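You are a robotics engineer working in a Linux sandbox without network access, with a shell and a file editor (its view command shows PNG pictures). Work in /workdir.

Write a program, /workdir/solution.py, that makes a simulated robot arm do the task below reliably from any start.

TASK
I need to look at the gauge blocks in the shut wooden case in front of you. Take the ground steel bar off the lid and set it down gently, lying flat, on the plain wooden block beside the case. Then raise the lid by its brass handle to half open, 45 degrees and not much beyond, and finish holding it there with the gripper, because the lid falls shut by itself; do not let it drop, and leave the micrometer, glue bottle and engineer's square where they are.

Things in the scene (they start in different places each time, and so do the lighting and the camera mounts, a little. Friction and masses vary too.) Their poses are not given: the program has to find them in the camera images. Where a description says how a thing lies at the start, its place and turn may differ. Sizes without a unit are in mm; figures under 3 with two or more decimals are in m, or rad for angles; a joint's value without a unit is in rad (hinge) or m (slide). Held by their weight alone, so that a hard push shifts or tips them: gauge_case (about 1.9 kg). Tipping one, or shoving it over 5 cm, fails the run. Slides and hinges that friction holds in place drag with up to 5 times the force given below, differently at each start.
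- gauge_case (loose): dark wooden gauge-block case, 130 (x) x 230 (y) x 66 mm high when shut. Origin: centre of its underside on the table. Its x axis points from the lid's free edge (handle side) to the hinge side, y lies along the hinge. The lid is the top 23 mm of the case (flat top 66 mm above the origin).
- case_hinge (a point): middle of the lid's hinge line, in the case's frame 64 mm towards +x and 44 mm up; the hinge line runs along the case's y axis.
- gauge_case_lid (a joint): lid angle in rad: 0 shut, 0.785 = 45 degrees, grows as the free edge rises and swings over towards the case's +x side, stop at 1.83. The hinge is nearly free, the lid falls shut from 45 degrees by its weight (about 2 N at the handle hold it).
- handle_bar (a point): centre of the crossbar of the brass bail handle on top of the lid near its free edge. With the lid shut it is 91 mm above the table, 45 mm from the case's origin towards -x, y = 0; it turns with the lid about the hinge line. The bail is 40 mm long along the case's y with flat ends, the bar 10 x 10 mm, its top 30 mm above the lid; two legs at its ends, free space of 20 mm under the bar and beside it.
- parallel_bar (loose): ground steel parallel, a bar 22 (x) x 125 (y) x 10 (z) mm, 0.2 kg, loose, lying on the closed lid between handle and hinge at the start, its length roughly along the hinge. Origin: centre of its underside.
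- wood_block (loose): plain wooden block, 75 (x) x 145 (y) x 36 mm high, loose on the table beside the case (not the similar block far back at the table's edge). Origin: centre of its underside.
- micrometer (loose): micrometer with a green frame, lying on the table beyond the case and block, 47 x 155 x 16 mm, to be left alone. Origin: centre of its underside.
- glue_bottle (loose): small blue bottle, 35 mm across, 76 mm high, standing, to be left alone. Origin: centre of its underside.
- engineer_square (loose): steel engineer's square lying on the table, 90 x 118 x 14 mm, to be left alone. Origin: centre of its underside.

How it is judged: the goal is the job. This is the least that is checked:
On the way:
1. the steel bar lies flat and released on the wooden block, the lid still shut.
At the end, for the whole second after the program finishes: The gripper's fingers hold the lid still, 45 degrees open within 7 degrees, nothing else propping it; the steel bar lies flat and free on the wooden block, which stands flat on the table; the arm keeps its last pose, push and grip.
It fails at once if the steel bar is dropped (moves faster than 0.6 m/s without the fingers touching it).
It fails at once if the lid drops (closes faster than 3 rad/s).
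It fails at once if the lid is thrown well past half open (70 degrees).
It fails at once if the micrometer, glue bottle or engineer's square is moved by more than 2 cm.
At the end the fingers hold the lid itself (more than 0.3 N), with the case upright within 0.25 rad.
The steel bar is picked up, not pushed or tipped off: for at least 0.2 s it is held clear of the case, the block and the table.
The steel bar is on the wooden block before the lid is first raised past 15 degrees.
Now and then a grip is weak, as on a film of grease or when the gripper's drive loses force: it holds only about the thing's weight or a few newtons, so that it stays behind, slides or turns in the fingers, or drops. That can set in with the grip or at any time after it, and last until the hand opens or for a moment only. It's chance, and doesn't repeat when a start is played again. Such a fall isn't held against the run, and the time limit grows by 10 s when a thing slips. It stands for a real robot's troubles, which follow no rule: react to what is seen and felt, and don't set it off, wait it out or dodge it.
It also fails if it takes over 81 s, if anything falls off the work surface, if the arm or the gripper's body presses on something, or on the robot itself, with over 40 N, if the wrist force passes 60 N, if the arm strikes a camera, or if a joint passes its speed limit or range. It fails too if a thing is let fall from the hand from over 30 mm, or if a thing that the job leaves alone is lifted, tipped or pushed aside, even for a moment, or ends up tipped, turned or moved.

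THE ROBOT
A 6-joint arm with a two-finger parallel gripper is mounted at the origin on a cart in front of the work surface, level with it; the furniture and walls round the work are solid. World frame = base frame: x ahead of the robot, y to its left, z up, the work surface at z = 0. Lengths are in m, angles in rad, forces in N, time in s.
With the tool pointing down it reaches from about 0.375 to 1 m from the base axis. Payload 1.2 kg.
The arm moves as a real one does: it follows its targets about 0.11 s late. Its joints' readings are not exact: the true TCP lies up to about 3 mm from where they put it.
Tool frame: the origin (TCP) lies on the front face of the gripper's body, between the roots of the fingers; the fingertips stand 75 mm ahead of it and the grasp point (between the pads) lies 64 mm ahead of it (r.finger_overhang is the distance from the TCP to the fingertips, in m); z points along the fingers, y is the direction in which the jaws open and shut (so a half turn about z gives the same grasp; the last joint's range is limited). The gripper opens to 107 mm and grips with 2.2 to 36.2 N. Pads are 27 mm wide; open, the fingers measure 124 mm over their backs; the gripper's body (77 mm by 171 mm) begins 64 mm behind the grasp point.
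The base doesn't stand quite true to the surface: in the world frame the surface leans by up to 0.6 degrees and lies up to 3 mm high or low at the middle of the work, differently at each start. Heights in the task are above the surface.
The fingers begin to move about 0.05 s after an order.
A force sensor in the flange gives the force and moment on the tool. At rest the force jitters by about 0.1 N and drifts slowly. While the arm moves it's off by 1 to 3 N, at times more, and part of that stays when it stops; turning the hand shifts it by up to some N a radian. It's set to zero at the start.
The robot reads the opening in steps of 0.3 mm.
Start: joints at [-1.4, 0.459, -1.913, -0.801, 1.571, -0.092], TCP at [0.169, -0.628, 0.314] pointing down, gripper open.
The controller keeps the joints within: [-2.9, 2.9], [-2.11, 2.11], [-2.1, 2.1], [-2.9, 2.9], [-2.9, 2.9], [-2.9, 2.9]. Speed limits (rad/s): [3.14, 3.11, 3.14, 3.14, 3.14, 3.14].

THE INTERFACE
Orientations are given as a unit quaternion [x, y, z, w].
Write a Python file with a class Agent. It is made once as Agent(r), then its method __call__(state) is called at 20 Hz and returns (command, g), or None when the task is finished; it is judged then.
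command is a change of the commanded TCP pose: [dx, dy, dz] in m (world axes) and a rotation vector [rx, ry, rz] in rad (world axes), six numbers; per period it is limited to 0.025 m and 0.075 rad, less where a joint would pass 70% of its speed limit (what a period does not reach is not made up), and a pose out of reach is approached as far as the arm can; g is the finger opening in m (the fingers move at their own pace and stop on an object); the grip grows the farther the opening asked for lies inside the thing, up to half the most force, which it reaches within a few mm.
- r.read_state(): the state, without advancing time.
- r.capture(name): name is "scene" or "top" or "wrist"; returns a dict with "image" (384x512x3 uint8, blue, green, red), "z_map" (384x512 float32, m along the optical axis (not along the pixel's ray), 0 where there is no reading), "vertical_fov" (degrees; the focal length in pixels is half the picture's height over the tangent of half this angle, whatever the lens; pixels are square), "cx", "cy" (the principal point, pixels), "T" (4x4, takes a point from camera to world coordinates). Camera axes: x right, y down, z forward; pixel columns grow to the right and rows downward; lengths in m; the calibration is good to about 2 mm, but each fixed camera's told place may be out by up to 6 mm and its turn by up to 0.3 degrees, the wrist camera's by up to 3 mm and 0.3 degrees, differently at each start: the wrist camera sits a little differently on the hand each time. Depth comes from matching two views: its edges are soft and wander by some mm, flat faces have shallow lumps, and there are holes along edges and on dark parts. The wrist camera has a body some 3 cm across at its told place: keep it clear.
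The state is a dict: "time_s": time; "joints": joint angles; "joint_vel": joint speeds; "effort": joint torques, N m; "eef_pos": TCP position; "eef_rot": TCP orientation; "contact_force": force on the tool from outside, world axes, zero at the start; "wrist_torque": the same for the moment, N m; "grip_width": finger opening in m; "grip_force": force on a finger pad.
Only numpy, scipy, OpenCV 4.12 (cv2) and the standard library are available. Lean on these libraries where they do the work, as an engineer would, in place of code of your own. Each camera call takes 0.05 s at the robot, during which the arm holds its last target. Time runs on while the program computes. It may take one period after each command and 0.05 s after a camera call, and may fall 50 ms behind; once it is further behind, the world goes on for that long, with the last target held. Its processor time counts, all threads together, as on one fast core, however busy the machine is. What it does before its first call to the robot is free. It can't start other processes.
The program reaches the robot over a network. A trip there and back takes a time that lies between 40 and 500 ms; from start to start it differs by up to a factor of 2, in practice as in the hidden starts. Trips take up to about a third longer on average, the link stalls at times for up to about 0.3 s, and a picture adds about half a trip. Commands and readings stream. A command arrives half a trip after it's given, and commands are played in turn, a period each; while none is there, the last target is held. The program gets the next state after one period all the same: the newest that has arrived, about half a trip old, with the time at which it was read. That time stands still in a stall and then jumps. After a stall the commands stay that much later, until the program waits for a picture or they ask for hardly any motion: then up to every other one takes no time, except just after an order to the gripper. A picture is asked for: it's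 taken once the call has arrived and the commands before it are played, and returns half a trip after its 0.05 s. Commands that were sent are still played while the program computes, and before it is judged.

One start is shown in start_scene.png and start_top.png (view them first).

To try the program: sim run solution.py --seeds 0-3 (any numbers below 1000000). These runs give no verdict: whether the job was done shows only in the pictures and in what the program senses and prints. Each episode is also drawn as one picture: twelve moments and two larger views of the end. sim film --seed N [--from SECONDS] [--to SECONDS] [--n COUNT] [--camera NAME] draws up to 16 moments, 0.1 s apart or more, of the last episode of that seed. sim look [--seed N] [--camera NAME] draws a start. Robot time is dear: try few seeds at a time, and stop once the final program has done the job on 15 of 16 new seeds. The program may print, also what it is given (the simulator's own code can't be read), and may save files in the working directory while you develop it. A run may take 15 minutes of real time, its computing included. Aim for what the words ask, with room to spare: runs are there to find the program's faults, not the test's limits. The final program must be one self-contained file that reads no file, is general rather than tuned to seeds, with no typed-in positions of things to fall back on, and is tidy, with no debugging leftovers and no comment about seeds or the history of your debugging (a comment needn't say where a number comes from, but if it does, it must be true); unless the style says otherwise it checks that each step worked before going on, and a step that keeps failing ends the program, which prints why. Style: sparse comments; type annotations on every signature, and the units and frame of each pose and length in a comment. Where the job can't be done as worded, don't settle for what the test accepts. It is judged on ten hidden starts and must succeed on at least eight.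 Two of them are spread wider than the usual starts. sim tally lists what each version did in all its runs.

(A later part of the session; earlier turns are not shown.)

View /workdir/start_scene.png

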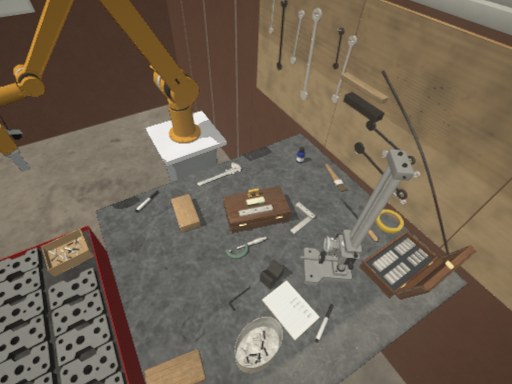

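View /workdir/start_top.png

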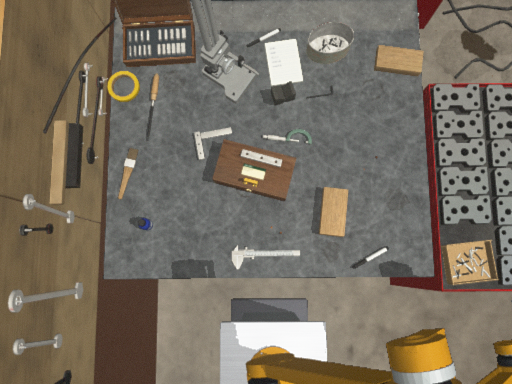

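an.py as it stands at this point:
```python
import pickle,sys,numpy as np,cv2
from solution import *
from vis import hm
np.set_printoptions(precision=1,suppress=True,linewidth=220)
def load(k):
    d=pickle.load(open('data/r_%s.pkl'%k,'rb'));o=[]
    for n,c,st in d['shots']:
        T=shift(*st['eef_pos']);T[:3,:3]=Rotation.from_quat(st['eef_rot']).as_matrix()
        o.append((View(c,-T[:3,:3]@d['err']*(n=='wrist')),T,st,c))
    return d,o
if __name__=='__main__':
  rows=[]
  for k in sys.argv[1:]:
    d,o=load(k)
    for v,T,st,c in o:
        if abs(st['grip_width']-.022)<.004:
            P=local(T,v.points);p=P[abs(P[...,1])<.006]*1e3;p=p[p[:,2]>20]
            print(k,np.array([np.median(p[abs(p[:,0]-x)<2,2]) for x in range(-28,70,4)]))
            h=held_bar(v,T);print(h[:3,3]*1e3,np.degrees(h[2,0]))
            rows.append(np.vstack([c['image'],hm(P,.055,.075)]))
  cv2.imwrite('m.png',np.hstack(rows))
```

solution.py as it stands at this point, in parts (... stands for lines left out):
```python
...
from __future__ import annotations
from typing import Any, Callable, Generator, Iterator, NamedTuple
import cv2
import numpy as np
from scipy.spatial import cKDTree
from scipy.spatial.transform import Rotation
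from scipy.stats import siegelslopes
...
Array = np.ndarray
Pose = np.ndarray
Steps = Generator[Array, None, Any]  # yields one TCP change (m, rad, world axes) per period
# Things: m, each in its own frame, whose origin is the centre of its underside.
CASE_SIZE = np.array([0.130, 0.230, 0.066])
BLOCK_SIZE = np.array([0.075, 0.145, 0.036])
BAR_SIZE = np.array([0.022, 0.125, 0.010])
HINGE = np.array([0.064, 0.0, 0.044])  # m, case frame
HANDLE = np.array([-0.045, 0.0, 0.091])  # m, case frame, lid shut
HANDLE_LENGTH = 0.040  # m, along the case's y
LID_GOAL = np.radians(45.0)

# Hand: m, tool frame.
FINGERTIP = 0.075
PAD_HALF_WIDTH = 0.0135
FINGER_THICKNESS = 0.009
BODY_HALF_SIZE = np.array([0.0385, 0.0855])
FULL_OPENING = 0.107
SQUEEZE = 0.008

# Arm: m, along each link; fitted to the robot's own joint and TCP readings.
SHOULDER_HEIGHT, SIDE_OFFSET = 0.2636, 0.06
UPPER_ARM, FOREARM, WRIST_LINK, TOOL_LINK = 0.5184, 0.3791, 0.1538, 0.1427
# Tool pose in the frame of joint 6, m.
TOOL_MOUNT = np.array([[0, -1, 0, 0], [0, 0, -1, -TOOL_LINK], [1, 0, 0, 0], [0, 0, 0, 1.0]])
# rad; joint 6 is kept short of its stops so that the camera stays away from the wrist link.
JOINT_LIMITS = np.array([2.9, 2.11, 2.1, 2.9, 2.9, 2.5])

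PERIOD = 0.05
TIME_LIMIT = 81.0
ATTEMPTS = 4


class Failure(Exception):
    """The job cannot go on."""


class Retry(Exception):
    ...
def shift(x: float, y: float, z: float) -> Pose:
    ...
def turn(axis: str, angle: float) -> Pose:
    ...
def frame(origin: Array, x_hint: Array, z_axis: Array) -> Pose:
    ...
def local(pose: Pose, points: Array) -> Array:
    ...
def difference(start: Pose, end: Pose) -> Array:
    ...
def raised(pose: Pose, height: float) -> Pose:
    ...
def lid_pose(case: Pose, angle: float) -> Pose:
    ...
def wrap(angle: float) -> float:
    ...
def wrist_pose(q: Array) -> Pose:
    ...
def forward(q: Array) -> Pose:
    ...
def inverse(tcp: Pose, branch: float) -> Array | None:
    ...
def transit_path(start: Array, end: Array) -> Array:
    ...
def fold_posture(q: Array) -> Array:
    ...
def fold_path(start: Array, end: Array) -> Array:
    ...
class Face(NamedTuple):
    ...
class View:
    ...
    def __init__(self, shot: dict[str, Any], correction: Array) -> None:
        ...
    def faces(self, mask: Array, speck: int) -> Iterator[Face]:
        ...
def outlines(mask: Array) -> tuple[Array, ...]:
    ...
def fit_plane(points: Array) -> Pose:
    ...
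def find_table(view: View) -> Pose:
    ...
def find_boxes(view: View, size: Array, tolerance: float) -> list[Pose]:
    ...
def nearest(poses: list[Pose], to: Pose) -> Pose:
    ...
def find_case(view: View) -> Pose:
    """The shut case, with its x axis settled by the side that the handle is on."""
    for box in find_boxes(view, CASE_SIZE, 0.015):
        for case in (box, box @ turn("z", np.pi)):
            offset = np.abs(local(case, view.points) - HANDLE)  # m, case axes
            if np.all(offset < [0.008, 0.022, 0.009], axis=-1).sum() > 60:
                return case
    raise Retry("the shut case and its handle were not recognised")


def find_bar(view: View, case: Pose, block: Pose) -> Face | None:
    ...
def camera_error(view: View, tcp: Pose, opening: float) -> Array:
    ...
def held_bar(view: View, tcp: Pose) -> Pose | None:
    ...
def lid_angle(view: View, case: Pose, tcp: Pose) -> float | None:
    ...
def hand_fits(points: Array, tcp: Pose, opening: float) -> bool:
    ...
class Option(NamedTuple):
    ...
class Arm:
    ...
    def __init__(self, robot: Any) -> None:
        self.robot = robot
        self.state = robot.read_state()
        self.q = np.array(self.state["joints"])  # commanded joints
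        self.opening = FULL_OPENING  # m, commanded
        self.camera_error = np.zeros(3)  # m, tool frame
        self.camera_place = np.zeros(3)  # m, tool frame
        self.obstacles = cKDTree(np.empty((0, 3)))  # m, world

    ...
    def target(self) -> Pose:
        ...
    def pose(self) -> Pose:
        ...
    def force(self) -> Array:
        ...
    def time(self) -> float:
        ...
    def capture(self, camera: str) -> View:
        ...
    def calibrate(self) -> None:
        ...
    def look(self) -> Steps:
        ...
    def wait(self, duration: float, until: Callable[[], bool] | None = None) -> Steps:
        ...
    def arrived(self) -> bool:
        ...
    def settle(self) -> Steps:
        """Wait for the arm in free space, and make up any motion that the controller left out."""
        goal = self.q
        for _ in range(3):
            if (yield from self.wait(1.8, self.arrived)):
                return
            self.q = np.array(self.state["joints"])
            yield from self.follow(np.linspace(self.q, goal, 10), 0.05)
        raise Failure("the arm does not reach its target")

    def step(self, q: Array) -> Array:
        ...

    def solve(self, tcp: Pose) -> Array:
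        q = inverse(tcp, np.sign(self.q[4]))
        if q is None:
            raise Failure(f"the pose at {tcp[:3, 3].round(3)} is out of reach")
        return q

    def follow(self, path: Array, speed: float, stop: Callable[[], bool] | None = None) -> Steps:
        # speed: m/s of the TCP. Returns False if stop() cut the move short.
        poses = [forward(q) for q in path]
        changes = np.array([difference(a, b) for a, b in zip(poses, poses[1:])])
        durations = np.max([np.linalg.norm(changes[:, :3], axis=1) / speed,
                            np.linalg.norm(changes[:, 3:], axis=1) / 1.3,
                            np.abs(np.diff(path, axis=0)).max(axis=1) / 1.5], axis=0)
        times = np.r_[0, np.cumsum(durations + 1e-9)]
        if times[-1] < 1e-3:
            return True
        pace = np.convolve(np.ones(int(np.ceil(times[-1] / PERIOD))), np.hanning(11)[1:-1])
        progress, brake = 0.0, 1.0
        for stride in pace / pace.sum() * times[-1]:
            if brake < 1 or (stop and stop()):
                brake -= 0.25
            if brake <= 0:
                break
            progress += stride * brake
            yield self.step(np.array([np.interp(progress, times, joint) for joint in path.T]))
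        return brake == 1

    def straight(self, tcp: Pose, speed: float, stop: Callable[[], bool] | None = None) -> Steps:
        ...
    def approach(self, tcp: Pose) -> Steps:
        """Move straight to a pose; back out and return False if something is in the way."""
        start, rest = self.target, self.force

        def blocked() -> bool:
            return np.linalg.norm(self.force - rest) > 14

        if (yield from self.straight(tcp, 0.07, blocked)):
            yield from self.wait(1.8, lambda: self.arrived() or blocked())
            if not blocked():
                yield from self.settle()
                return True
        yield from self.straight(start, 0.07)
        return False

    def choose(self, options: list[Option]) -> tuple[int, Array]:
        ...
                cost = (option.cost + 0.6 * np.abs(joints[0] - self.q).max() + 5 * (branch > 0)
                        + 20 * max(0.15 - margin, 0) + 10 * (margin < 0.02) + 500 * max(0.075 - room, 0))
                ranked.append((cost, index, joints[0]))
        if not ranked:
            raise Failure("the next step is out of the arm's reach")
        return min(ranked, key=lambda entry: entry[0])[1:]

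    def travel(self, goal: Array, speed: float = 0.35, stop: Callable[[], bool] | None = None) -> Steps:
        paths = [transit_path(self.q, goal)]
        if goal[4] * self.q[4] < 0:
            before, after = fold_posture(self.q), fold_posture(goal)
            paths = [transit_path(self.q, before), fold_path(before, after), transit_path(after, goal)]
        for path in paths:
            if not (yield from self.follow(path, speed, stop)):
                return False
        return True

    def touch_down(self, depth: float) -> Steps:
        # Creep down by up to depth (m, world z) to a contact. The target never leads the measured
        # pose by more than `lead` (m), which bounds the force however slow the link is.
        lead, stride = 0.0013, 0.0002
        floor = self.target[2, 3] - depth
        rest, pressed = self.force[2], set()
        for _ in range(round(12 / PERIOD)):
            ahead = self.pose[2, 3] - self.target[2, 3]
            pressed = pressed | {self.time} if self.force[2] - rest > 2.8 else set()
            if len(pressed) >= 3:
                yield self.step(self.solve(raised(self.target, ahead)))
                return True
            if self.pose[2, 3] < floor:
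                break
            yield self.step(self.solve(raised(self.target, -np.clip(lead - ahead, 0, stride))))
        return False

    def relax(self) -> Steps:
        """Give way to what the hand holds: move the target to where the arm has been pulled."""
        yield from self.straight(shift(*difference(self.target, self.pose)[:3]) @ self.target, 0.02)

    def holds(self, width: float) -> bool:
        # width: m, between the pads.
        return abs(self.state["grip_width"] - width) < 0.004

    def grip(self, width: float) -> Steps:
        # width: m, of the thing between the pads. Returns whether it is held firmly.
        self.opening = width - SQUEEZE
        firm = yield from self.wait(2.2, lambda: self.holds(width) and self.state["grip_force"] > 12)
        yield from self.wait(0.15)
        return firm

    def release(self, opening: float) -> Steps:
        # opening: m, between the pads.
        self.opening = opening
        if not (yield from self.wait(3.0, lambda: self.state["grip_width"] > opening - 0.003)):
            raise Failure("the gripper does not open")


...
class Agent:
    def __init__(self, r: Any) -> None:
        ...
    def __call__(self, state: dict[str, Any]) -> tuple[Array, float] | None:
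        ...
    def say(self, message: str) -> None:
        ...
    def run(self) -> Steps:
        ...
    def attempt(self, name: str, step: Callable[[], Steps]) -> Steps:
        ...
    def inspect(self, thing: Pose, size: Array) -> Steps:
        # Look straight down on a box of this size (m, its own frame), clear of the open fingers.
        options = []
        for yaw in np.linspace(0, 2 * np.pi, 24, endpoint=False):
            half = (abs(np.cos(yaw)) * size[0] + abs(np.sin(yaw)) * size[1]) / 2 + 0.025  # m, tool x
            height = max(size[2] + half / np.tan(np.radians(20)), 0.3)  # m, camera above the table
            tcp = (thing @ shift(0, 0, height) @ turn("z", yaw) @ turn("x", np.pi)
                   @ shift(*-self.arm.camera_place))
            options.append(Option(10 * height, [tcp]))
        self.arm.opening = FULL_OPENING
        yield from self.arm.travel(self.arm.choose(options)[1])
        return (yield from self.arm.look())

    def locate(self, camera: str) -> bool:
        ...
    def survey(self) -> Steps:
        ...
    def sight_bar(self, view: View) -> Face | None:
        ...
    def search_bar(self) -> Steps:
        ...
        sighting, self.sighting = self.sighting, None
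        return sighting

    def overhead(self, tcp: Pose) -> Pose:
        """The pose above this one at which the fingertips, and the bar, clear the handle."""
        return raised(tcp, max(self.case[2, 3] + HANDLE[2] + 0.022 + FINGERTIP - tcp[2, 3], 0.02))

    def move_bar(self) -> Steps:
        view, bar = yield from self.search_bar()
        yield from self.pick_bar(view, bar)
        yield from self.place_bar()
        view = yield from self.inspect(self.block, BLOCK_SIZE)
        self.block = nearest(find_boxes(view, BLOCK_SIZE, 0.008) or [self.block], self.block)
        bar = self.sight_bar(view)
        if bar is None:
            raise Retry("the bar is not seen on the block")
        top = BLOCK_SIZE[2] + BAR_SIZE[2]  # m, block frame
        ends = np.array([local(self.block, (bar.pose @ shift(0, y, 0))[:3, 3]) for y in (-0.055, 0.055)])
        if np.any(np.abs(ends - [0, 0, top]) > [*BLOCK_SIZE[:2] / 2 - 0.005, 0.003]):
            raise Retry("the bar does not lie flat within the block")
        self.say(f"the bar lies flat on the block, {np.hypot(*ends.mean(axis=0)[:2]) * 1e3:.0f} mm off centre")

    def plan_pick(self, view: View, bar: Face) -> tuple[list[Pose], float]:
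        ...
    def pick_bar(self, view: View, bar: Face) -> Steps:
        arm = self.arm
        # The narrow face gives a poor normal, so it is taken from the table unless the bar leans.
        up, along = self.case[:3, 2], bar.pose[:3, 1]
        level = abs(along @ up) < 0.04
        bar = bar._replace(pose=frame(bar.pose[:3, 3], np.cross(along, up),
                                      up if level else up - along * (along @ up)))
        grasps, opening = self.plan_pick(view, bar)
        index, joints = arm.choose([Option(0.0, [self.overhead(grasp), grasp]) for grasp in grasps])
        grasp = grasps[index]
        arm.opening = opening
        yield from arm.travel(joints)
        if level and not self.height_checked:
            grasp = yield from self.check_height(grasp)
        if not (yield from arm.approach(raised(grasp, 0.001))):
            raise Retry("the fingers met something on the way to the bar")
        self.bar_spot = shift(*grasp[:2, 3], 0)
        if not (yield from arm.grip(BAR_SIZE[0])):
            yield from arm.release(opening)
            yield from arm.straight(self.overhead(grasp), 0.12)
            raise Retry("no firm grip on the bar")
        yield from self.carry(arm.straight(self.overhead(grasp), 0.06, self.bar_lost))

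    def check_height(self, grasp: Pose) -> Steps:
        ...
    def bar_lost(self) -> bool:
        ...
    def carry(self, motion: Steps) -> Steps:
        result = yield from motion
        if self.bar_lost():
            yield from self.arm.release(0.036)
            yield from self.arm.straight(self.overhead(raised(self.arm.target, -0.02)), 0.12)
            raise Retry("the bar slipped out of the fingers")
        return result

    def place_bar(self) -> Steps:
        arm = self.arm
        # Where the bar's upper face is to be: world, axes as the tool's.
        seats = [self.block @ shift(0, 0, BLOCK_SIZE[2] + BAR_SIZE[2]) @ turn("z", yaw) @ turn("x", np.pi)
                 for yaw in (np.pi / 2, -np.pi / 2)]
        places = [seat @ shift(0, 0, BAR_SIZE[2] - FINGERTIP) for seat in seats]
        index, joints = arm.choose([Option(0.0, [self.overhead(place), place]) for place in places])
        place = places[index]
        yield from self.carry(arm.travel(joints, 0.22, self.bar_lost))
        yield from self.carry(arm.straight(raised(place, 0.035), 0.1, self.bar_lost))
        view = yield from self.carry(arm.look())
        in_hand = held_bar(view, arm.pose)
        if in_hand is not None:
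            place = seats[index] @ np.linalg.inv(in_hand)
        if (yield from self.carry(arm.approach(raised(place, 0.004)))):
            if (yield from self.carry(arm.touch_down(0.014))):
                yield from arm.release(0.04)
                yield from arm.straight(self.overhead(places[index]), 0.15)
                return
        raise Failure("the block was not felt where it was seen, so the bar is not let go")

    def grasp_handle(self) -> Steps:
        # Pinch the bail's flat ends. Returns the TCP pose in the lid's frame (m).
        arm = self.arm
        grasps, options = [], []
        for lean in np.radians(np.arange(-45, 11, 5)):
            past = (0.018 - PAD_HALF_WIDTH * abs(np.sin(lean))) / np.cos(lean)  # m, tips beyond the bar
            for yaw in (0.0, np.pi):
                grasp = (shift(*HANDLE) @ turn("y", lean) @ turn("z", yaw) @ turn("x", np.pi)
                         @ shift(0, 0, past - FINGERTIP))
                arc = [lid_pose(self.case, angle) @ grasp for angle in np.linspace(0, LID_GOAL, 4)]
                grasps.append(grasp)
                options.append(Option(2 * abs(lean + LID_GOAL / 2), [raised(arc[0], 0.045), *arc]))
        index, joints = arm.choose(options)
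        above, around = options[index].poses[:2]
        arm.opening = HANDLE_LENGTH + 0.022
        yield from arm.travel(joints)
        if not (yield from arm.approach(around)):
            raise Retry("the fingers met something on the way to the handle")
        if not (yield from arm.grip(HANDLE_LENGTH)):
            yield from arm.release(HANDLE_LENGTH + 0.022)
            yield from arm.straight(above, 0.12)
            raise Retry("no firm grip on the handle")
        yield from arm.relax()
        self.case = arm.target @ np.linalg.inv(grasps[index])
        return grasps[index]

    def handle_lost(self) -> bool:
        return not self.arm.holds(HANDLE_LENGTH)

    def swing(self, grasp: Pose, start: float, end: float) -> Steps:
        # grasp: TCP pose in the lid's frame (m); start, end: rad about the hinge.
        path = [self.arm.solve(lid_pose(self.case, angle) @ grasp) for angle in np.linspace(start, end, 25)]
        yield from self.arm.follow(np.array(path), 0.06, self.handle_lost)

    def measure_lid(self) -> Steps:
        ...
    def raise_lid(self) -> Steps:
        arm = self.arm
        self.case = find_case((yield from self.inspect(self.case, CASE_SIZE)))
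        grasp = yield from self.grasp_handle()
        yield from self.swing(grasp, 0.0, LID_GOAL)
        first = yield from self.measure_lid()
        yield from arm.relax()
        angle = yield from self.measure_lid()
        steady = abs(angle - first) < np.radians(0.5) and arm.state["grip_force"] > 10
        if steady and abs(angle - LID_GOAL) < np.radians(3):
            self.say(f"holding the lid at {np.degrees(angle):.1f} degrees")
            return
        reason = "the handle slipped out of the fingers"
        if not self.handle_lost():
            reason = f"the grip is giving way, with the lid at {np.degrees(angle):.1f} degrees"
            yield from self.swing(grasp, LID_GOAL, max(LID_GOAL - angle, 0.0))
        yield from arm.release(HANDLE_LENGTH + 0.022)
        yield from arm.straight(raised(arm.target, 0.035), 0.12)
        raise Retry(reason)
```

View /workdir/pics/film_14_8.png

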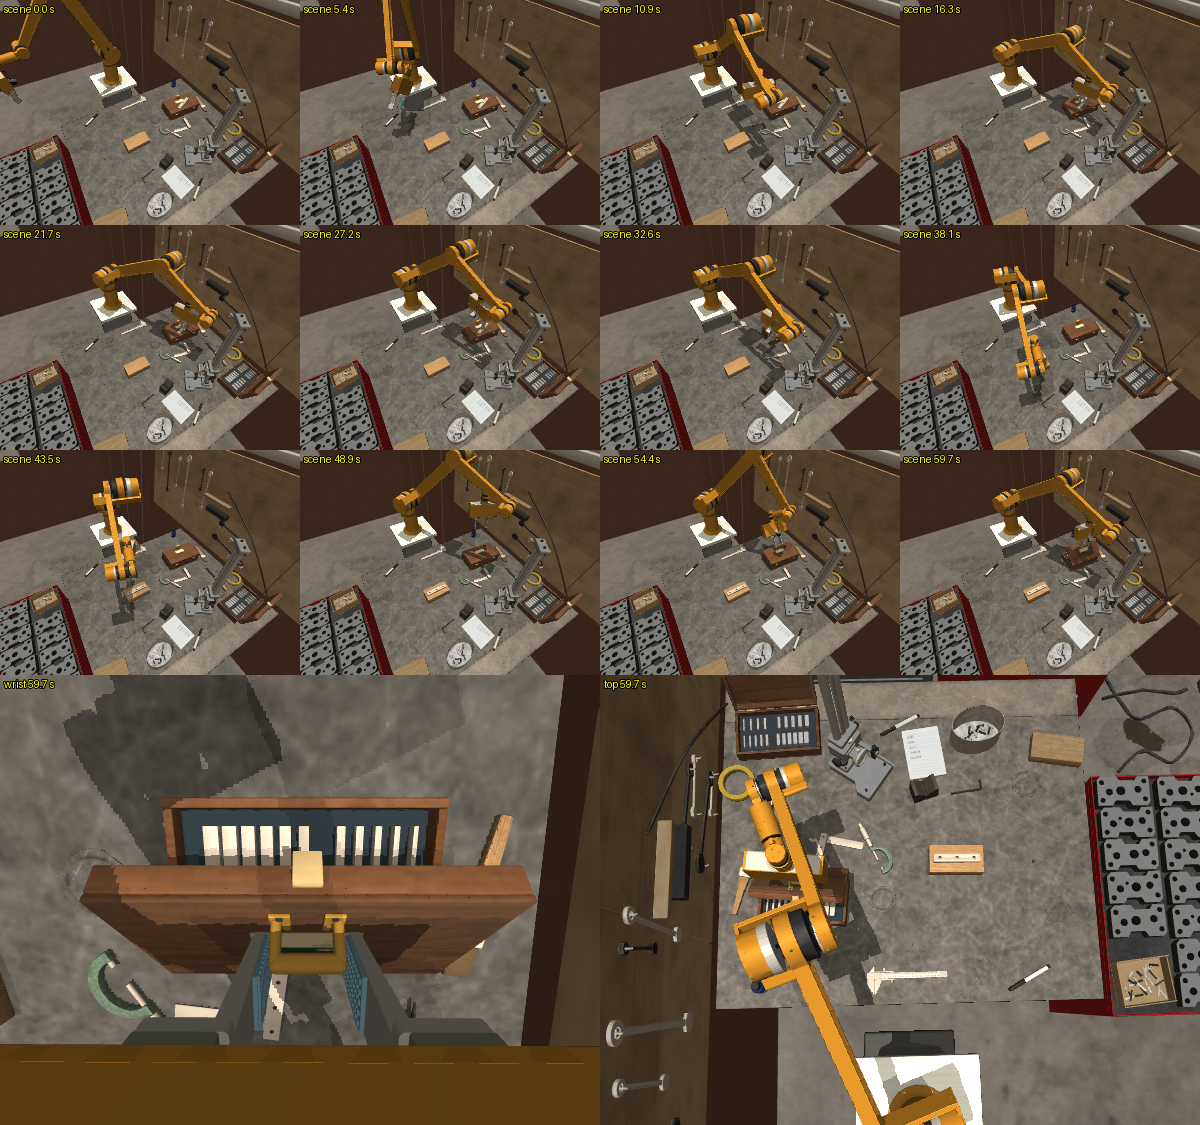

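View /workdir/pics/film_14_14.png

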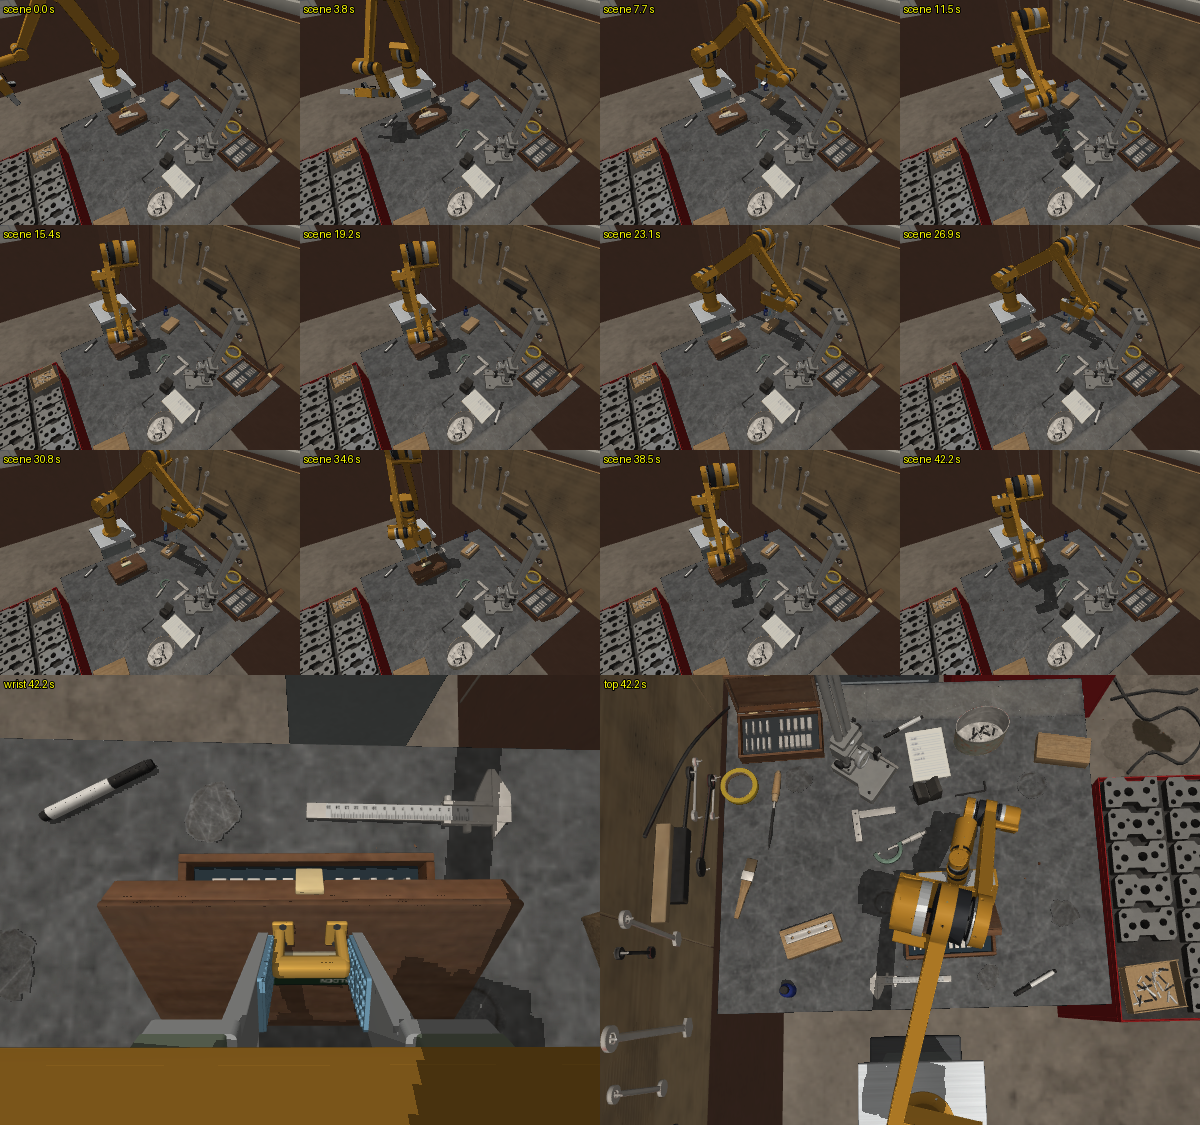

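```bash
cd /workdir; cat > an2.py <<'E'
from an import *
for k in sys.argv[1:]:
    d,o=load(k);case=d['case']
    L=d['log'];i=max(i for i,l in enumerate(L) if 'swing' in l[3])
    tg=forward(L[i][1]);st=o[-2][2];st2=o[-1][2]
    print(k,'defl',(st['eef_pos']-tg[:3,3])@case[:3,:3]*1e3,'F',st['contact_force'],'after',(st2['eef_pos']-forward(L[-1][1])[:3,3])@case[:3,:3]*1e3,st2['contact_force'],'moved',(st2['eef_pos']-st['eef_pos'])@case[:3,:3]*1e3)
    for v,T,st,c in o[2:]:
        try: cc=find_case(v); print('    case',local(case,cc[:3,3])*1e3,np.degrees(difference(case,cc)[3:]@case[:3,:3]),'toolx',T[:3,0]@case[:3,:3])
        except Retry: pass
    for v,T,st,c in o[-2:]:
        P=local(case,v.points).reshape(-1,3);Lp=local(lid_pose(case,LID_GOAL),v.points).reshape(-1,3)
        m=(abs(Lp[:,2]-.066)<.008)&(abs(Lp[:,0])<.055)&(abs(abs(Lp[:,1])-.08)<.025);pl=fit_plane(Lp[m]);print('    lid',pl[:3,3]*1e3,np.degrees(pl[:2,2]))
E
python3 an2.py 63049 75158 70605 52759 20160 39362
```

```text
63049 defl [ 0.2 -0.7 -0.4] F [  2.    5.7 -10.6] after [-0.2  0.1  0.1] [ 1.7  6.9 -9.8] moved [-0.2  0.1  0.1]
    case [-0.1 -0.2 -0.2] [0.  0.  0.1] toolx [ 1.  -0.3 -0. ]
    case [-0.  -0.1 -0.2] [-0.  0. -0.] toolx [ 1.  -0.3  0. ]
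    lid [-14.4   1.4  65.4] [ 0.1 -0.2]
    lid [-14.1   0.5  65.2] [ 0.5 -0.1]
75158 defl [ 0.1 -0.1 -0.3] F [  1.4   0.4 -10.3] after [-0.   0.   0.1] [  1.5   0.2 -10.3] moved [-0.   0.   0.1]
    case [ 0.2 -0.4  0.2] [ 0. -0. -0.] toolx [-1.  0.  0.]
    case [ 4.4 -9.3 -0.1] [-0.1 -0.1 -8.4] toolx [-0.7  0.7  0. ]
    case [-0.  -0.3  0.1] [-0.  0. -0.] toolx [-1.  0. -0.]
    lid [-12.8  -1.4  66.6] [0.2 0. ]
    lid [-12.7  -2.3  66.5] [ 0.3 -0. ]
70605 defl [ 0.2 -0.  -0.5] F [ 2.6  1.2 -9.8] after [ 0.2 -0.1  0.4] [ 2.7  1.5 -9.4] moved [ 0.2 -0.1  0.4]
    case [-0.1 -2.7  0. ] [-0.4  0.1  0.2] toolx [ 0.7 -0.7 -0. ]
    case [-0.   0.9 -0.2] [0. 0. 0.] toolx [ 0. -1.  0.]
    lid [-13.6  -0.4  65.1] [0.4 0.5]
    lid [-13.8   0.5  65.4] [0.6 0.6]
52759 defl [ 0.1 -0.3 -0. ] F [ 0.3 -1.9 -1.7] after [ 0.1  0.1 -0. ] [-0.2 -2.5 -1.3] moved [ 0.1  0.1 -0. ]
    case [-0.2 -0.6  0.2] [0. 0. 0.] toolx [-1.  0.  0.]
    case [-0.  -0.3  0.1] [0. 0. 0.] toolx [-1. -0.  0.]
    lid [-13.7  -2.   66. ] [-0.3  0.1]
    lid [-13.7  -2.5  66.1] [-0.3  0. ]
20160 defl [-0.1 -0.1 -0. ] F [ 2.9 -1.3 -1.9] after [ 0.   0.1 -0. ] [ 3.1 -2.6 -1.2] moved [ 0.   0.1 -0. ]
    case [-0.1  0.3 -0. ] [0. 0. 0.] toolx [ 1. -0.  0.]
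    case [-0.1  0.   0.1] [0. 0. 0.] toolx [ 1.  0. -0.]
    lid [-6.9  0.5 66. ] [-0.6 -0. ]
    lid [-6.8  0.1 66. ] [-0.6 -0. ]
39362 defl [ 0.  -0.1 -0.2] F [-3.6 -3.9 -2.5] after [ 0.1 -0.  -0. ] [-2.8 -3.3 -3. ] moved [ 0.1 -0.  -0. ]
    case [-0.1 -0.2  0. ] [ 0.  -0.   0.1] toolx [ 0.9 -0.5 -0. ]
    case [-0.  -0.2  0.1] [-0.  0.  0.] toolx [ 0.9 -0.5 -0. ]
    lid [-13.   -0.1  65.9] [-0.7  0.1]
    lid [-13.4  -1.1  66. ] [-0.6  0.1]
```

```bash
cd /workdir; python3 - <<'E'
s=open('solution.py').read()
def rep(a,b):
    global s
    assert s.count(a)==1,a
    s=s.replace(a,b)
def span(a,b,new):
    global s
    i=s.index(a);j=s.index(b,i) if b else len(s)
    s=s[:i]+new+s[j:]
rep("TIME_LIMIT = 81.0\n","PATIENCE = 2.5  # s for an order to show in the readings\nFIRM_GRIP = 15.5  # N on a pad; a sound grip gives 18\n")
rep("find_boxes(view, CASE_SIZE, 0.015)","find_boxes(view, CASE_SIZE, 0.01)")
rep("        self.opening = FULL_OPENING  # m, commanded\n","        self.branch = -1.0  # preferred wrist branch\n        self.opening = FULL_OPENING  # m, commanded\n")
rep("self.wait(1.8, self.arrived)","self.wait(PATIENCE, self.arrived)")
span("            yield from self.wait(1.8, lambda: self.arrived() or","    def travel(",'''            done = yield from self.wait(PATIENCE, lambda: self.arrived() or blocked())
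            if done and not blocked():
                return True
        yield from self.straight(start, 0.07)
        yield from self.settle()
        return False

    def room(self, q: Array) -> float:
        # Distance (m) from the cores of the wrist and the hand to the nearest tall thing.
        wrist, tcp = wrist_pose(q), forward(q)
        hand = [(0, -0.05, -0.03), (0, 0.05, -0.03), (0, 0, -0.18), self.camera_place]  # m, tool frame
        cores = [wrist @ shift(0, y, 0) for y in (0, -0.055, -0.11)] + [tcp @ shift(*spot) for spot in hand]
        return self.obstacles.query(np.array(cores)[:, :3, 3], k=[5], distance_upper_bound=0.1)[0].min()

    def choose(self, options: list[Option]) -> tuple[int, Array]:
        """The option that is handiest and best clear of limits and furniture, and its first joints."""
        ranked = []
        for branch in (1.0, -1.0):
            for index, option in enumerate(options):
                joints = [inverse(pose, branch) for pose in option.poses]
                if any(q is None for q in joints):
                    continue
                margin = (JOINT_LIMITS - np.abs(joints)).min()
                if margin < 0.015:
                    continue
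                cost = (option.cost + 0.6 * np.abs(joints[0] - self.q).max() + 12 * (branch != self.branch)
                        + 20 * max(0.15 - margin, 0) + 800 * max(0.065 - min(map(self.room, joints)), 0))
                ranked.append((cost, index, joints[0]))
        if not ranked:
            raise Failure("the next step is out of the arm's reach")
        return min(ranked, key=lambda entry: entry[0])[1:]

''')
rep("        paths = [transit_path(self.q, goal)]\n","        # speed: m/s of the TCP.\n        self.branch = np.sign(goal[4])\n        paths = [transit_path(self.q, goal)]\n")
rep("            if len(pressed) >= 3:\n                yield self.step(self.solve(raised(self.target, ahead)))","            if len(pressed) >= 3:\n                yield self.nudge(ahead)")
rep("yield self.step(self.solve(raised(self.target, -np.clip(lead - ahead, 0, stride))))","yield self.nudge(-np.clip(lead - ahead, 0, stride))")
rep("    def follow(",'''    def nudge(self, height: float) -> Array:
        # height: m, world z.
        return self.step(self.solve(raised(self.target, height)))

    def follow(''')
span("    def relax(","    def holds(","")
span("    def grip(self","    def release(",'''    def grip_weak(self) -> bool:
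        return self.state["grip_force"] < FIRM_GRIP

    def grip(self, width: float) -> Steps:
        # width: m, of the thing between the pads. Returns whether it is held firmly.
        self.opening = width - SQUEEZE
        return (yield from self.wait(PATIENCE, lambda: self.holds(width) and not self.grip_weak()))

''')
rep("self.wait(3.0, lambda","self.wait(PATIENCE, lambda")
span("        # Look straight down on a box","        self.arm.opening = FULL_OPENING",'''        # Look down on a box of this size (m, its own frame), clear of the open fingers.
        outward = shift(*thing[:3, 3]) @ shift(0, 0, size[2]) @ turn("z", np.arctan2(thing[1, 3], thing[0, 3]))
        options = []
        for yaw in np.linspace(0, 2 * np.pi, 24, endpoint=False):
            half = (abs(np.cos(yaw)) * size[0] + abs(np.sin(yaw)) * size[1]) / 2 + 0.025  # m, tool x
            height = max(size[2] + half / np.tan(np.radians(20)), 0.3)  # m, camera above the table
            tcp = (thing @ shift(0, 0, height) @ turn("z", yaw) @ turn("x", np.pi)
                   @ shift(*-self.arm.camera_place))
            for slant in (0.0, 0.12, 0.24):
                slanted = outward @ turn("y", -slant) @ np.linalg.inv(outward) @ tcp
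                options.append(Option(10 * height + 4 * slant, [slanted]))
''')
rep('''        yield from self.carry(arm.straight(self.overhead(grasp), 0.06, self.bar_lost))
''','''        yield from self.lift_bar(grasp, opening)

    def lift_bar(self, grasp: Pose, opening: float) -> Steps:
        # If the grip weakens, put the bar back and open to `opening` (m) rather than carry it off.
        arm = self.arm
        if (yield from arm.straight(self.overhead(grasp), 0.06, arm.grip_weak)):
            return
        if arm.target[2, 3] > grasp[2, 3] + 0.005 and not self.bar_lost():
            yield from arm.straight(raised(grasp, min(arm.target[2, 3] - grasp[2, 3], BAR_SIZE[2])), 0.06)
        yield from arm.release(opening)
        yield from arm.straight(self.overhead(grasp), 0.12)
        raise Retry("the grip on the bar went weak")
''')
span("        place = places[index]\n","    def grasp_handle",'''        place = places[index]
        yield from self.carry(arm.travel(joints, 0.22, self.bar_lost))
        for _ in range(ATTEMPTS):
            yield from self.carry(arm.straight(raised(place, 0.028), 0.1, self.bar_lost))
            view = yield from self.carry(arm.look())
            in_hand = held_bar(view, arm.pose)
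            if in_hand is not None:
                levelled = seats[index] @ np.linalg.inv(in_hand)
                place = place if inverse(raised(levelled, 0.028), arm.branch) is None else levelled
            near = yield from self.carry(arm.approach(raised(place, 0.004)))
            if near and (yield from self.carry(arm.touch_down(0.014))):
                break
        else:
            raise Failure("the block was not felt where it was seen, so the bar is not let go")
        yield arm.nudge(0.0005)
        yield from arm.wait(0.25)
        yield from arm.release(0.04)
        yield from arm.straight(self.overhead(places[index]), 0.15)

''')
rep('''        yield from arm.relax()
        self.case = arm.target @ np.linalg.inv(grasps[index])
''','')
span("    def swing(",None,'''    def hand_angle(self, grasp: Pose) -> float:
        # How far the commanded hand has gone round the hinge. grasp: TCP pose in the lid's frame (m).
        lid = np.linalg.inv(self.case) @ self.arm.target @ np.linalg.inv(grasp)
        return np.arctan2(lid[0, 2], lid[0, 0])

    def swing(self, grasp: Pose, end: float, stop: Callable[[], bool]) -> Steps:
        # grasp: TCP pose in the lid's frame (m); end: rad about the hinge.
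        angles = np.linspace(self.hand_angle(grasp), end, 25)[1:]
        path = [self.arm.q] + [self.arm.solve(lid_pose(self.case, angle) @ grasp) for angle in angles]
        return (yield from self.arm.follow(np.array(path), 0.06, stop))

    def ease_hinge(self, rest: float) -> Steps:
        # An arc slightly off the hinge lifts or presses the case. rest: N, world z, with the lid shut.
        for _ in range(5):
            yield from self.arm.wait(0.6)
            strain = self.arm.force[2] - rest + LID_WEIGHT
            if abs(strain) < 4 or self.arm.grip_weak():
                return
            yield self.arm.nudge(0.0004 * np.sign(strain))

    def measure_lid(self) -> Steps:
        for _ in range(ATTEMPTS):
            yield from self.arm.wait(0.25)
            view = self.arm.capture("wrist")
            angle = 0.0 if self.handle_lost() else lid_angle(view, self.case, self.arm.pose)
            if angle is not None:
                return angle
        raise Failure("the lid's angle cannot be seen")

    def raise_lid(self) -> Steps:
        arm = self.arm
        self.case = find_case((yield from self.inspect(self.case, CASE_SIZE)))
        grasp = yield from self.grasp_handle()
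        rest = arm.force[2]
        opened = yield from self.swing(grasp, LID_GOAL, arm.grip_weak)
        angle = yield from self.measure_lid()
        if opened and not arm.grip_weak():
            yield from self.ease_hinge(rest)
            before, angle = angle, (yield from self.measure_lid())
            steady = abs(angle - before) < np.radians(1.5) and not arm.grip_weak()
            if steady and abs(angle - LID_GOAL) < np.radians(3):
                self.say(f"holding the lid at {np.degrees(angle):.1f} degrees")
                return
        reason = "the handle slipped out of the fingers"
        if not self.handle_lost():
            reason = f"the grip gave way with the lid at {np.degrees(angle):.1f} degrees"
            yield from self.swing(grasp, max(self.hand_angle(grasp) - max(angle, 0.0), 0.0), self.handle_lost)
        yield from arm.release(HANDLE_OPENING)
        yield from arm.straight(self.overhead(arm.target), 0.12)
        raise Retry(reason)
''')
s=s.replace("HANDLE_LENGTH + 0.022","HANDLE_OPENING")
rep("SQUEEZE = 0.008\n","HANDLE_OPENING = 0.062\nSQUEEZE = 0.008\n")
rep("LID_GOAL = np.radians(45.0)\n","LID_WEIGHT = 2.0  # N, at the handle\nLID_GOAL = np.radians(45.0)\n")
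span("        return raised(tcp, max(self.case[2, 3]","    def move_bar",'''        tips = (tcp @ shift(0, 0, FINGERTIP))[2, 3]  # m, world z
        return raised(tcp, max(self.case[2, 3] + HANDLE[2] + 0.022 - tips, 0.0))

''')
rep("self.overhead(raised(self.arm.target, -0.02))","self.overhead(self.arm.target)")
rep('''        grasps, opening = self.plan_pick''','''        if level and bar.size[0] < 0.014:
            raise Failure("the bar stands on its narrow side")
        grasps, opening = self.plan_pick''')
open('solution.py','w').write(s)
E
cat > plantest.py <<'E'
# kinematic dry run of the planner over wide layouts (no simulator)
import solution as S, pickle, collections
from solution import *
from an import load
d,o=load('63049');v=o[1][0];tall=v.points[(v.points[...,2]>.14)&(v.points[...,0]>.35)];tree=cKDTree(tall[::2])
rng=np.random.default_rng(0)
class Rb:
    def read_state(s): return dict(joints=np.array([-1.4,.459,-1.913,-.801,1.571,-.092]),time_s=0)
res=collections.Counter();np.set_printoptions(precision=3)
for it in range(150):
    a=Agent(Rb());arm=a.arm;arm.obstacles=tree;arm.camera_place=np.array([.074,0,-.083])
    while 1:
        c=np.array([rng.uniform(.42,.66),rng.uniform(-.33,.33)]);b=np.array([rng.uniform(.42,.69),rng.uniform(-.33,.33)])
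        if abs(c[1]-b[1])>.23:break
    yaw=rng.uniform(-.9,.9)
    a.case=shift(*c,0)@turn('z',yaw);a.block=shift(*b,0)@turn('z',rng.uniform(-3,3))
    bar=a.case@shift(.025,rng.uniform(-.04,.04),.076)@turn('z',rng.uniform(-.7,.7))
    def look():
        yield np.zeros(6)
    def td(dp):
        yield arm.nudge(-.004);return True
    arm.look=look;arm.touch_down=td;S.held_bar=lambda *x:None
    class V: points=np.zeros((4,4,3))
    def job():
        yield from a.inspect(a.block,BLOCK_SIZE);yield from a.inspect(a.case,CASE_SIZE)
        yield from a.pick_bar(V,Face(bar,BAR_SIZE[:2],np.zeros((4,4),bool)));yield from a.place_bar()
        yield from a.inspect(a.block,BLOCK_SIZE);yield from a.inspect(a.case,CASE_SIZE)
        g=yield from a.grasp_handle();yield from a.swing(g,LID_GOAL,arm.grip_weak)
    def upd():
        T=arm.target;w=arm.opening;w={14:.022,32:.04}.get(round(w*1e3),w)
        arm.state=dict(joints=arm.q,time_s=0,eef_pos=T[:3,3],eef_rot=Rotation.from_matrix(T[:3,:3]).as_quat(),contact_force=np.zeros(3),grip_width=w,grip_force=18)
    upd();Q=[];C=[];low=1;gen=job()
    try:
        for cmd in gen:
            upd();Q.append(arm.q);C.append(cmd);g=gen;ph=[]
            while g is not None: ph.append(g.gi_code.co_name);g=g.gi_yieldfrom
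            if 'travel' in ph: low=min(low,min((arm.target@shift(x,y*(arm.opening/2+.009),.075))[2,3] for x in(-.0135,.0135) for y in(-1,1)))
    except Failure as f: print('FAIL',f,ph,c,np.hypot(*c).round(3),round(yaw,2),b);res['fail']+=1;continue
    Q=np.array(Q);C=np.array(C);folds=(np.diff(np.sign(Q[:,4]))!=0).sum();res['folds%d'%folds]+=1
    m=(JOINT_LIMITS-abs(Q)).min();room=min(arm.room(q) for q in Q[::3]);dq=abs(np.diff(Q,axis=0)).max();dr=np.linalg.norm(C[:,3:],axis=1).max()
    if m<.003 or room<.055 or dq>.1 or dr>.072 or low<.106 or folds>2:print(c,round(yaw,2),b,'T',len(Q)/20,'folds',folds,np.array([m,room,dq,dr,low]))
print(res)
E
time python3 plantest.py
```

```text
[0.55  0.287] 0.64 [ 0.64  -0.328] T 38.85 folds 4 [0.158   inf 0.064 0.065 0.113]
[0.559 0.067] -0.0 [ 0.68  -0.282] T 36.45 folds 4 [0.139   inf 0.073 0.065 0.113]
[ 0.623 -0.05 ] 0.01 [0.685 0.313] T 37.0 folds 3 [0.181   inf 0.074 0.065 0.113]
[0.635 0.304] 0.6 [0.583 0.01 ] T 39.8 folds 4 [0.141 0.093 0.066 0.065 0.113]
[0.571 0.261] -0.68 [ 0.466 -0.231] T 25.05 folds 1 [0.028 0.048 0.058 0.065 0.113]
[ 0.614 -0.315] -0.51 [ 0.521 -0.018] T 40.8 folds 4 [0.178   inf 0.069 0.065 0.113]
[ 0.608 -0.325] -0.71 [0.587 0.062] T 39.3 folds 4 [0.184   inf 0.073 0.065 0.113]
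[0.627 0.295] 0.16 [ 0.595 -0.087] T 42.25 folds 4 [0.187 0.093 0.07  0.065 0.113]
[ 0.627 -0.322] 0.14 [0.472 0.314] T 42.35 folds 4 [0.128 0.067 0.07  0.065 0.113]
[0.424 0.124] -0.6 [ 0.687 -0.27 ] T 36.85 folds 3 [0.182   inf 0.066 0.065 0.113]
[0.656 0.305] 0.32 [ 0.421 -0.279] T 43.0 folds 4 [0.142   inf 0.074 0.065 0.113]
[ 0.655 -0.231] 0.46 [0.482 0.153] T 38.3 folds 4 [0.163   inf 0.066 0.065 0.113]
[0.438 0.312] 0.61 [ 0.575 -0.108] T 25.85 folds 1 [0.114 0.052 0.075 0.065 0.113]
[0.528 0.31 ] -0.53 [0.508 0.062] T 23.95 folds 1 [0.187 0.014 0.062 0.065 0.113]
Counter({'folds1': 119, 'folds2': 20, 'folds4': 9, 'folds3': 2})

real	0m59.819s
user	0m59.906s
sys	0m0.211s
```

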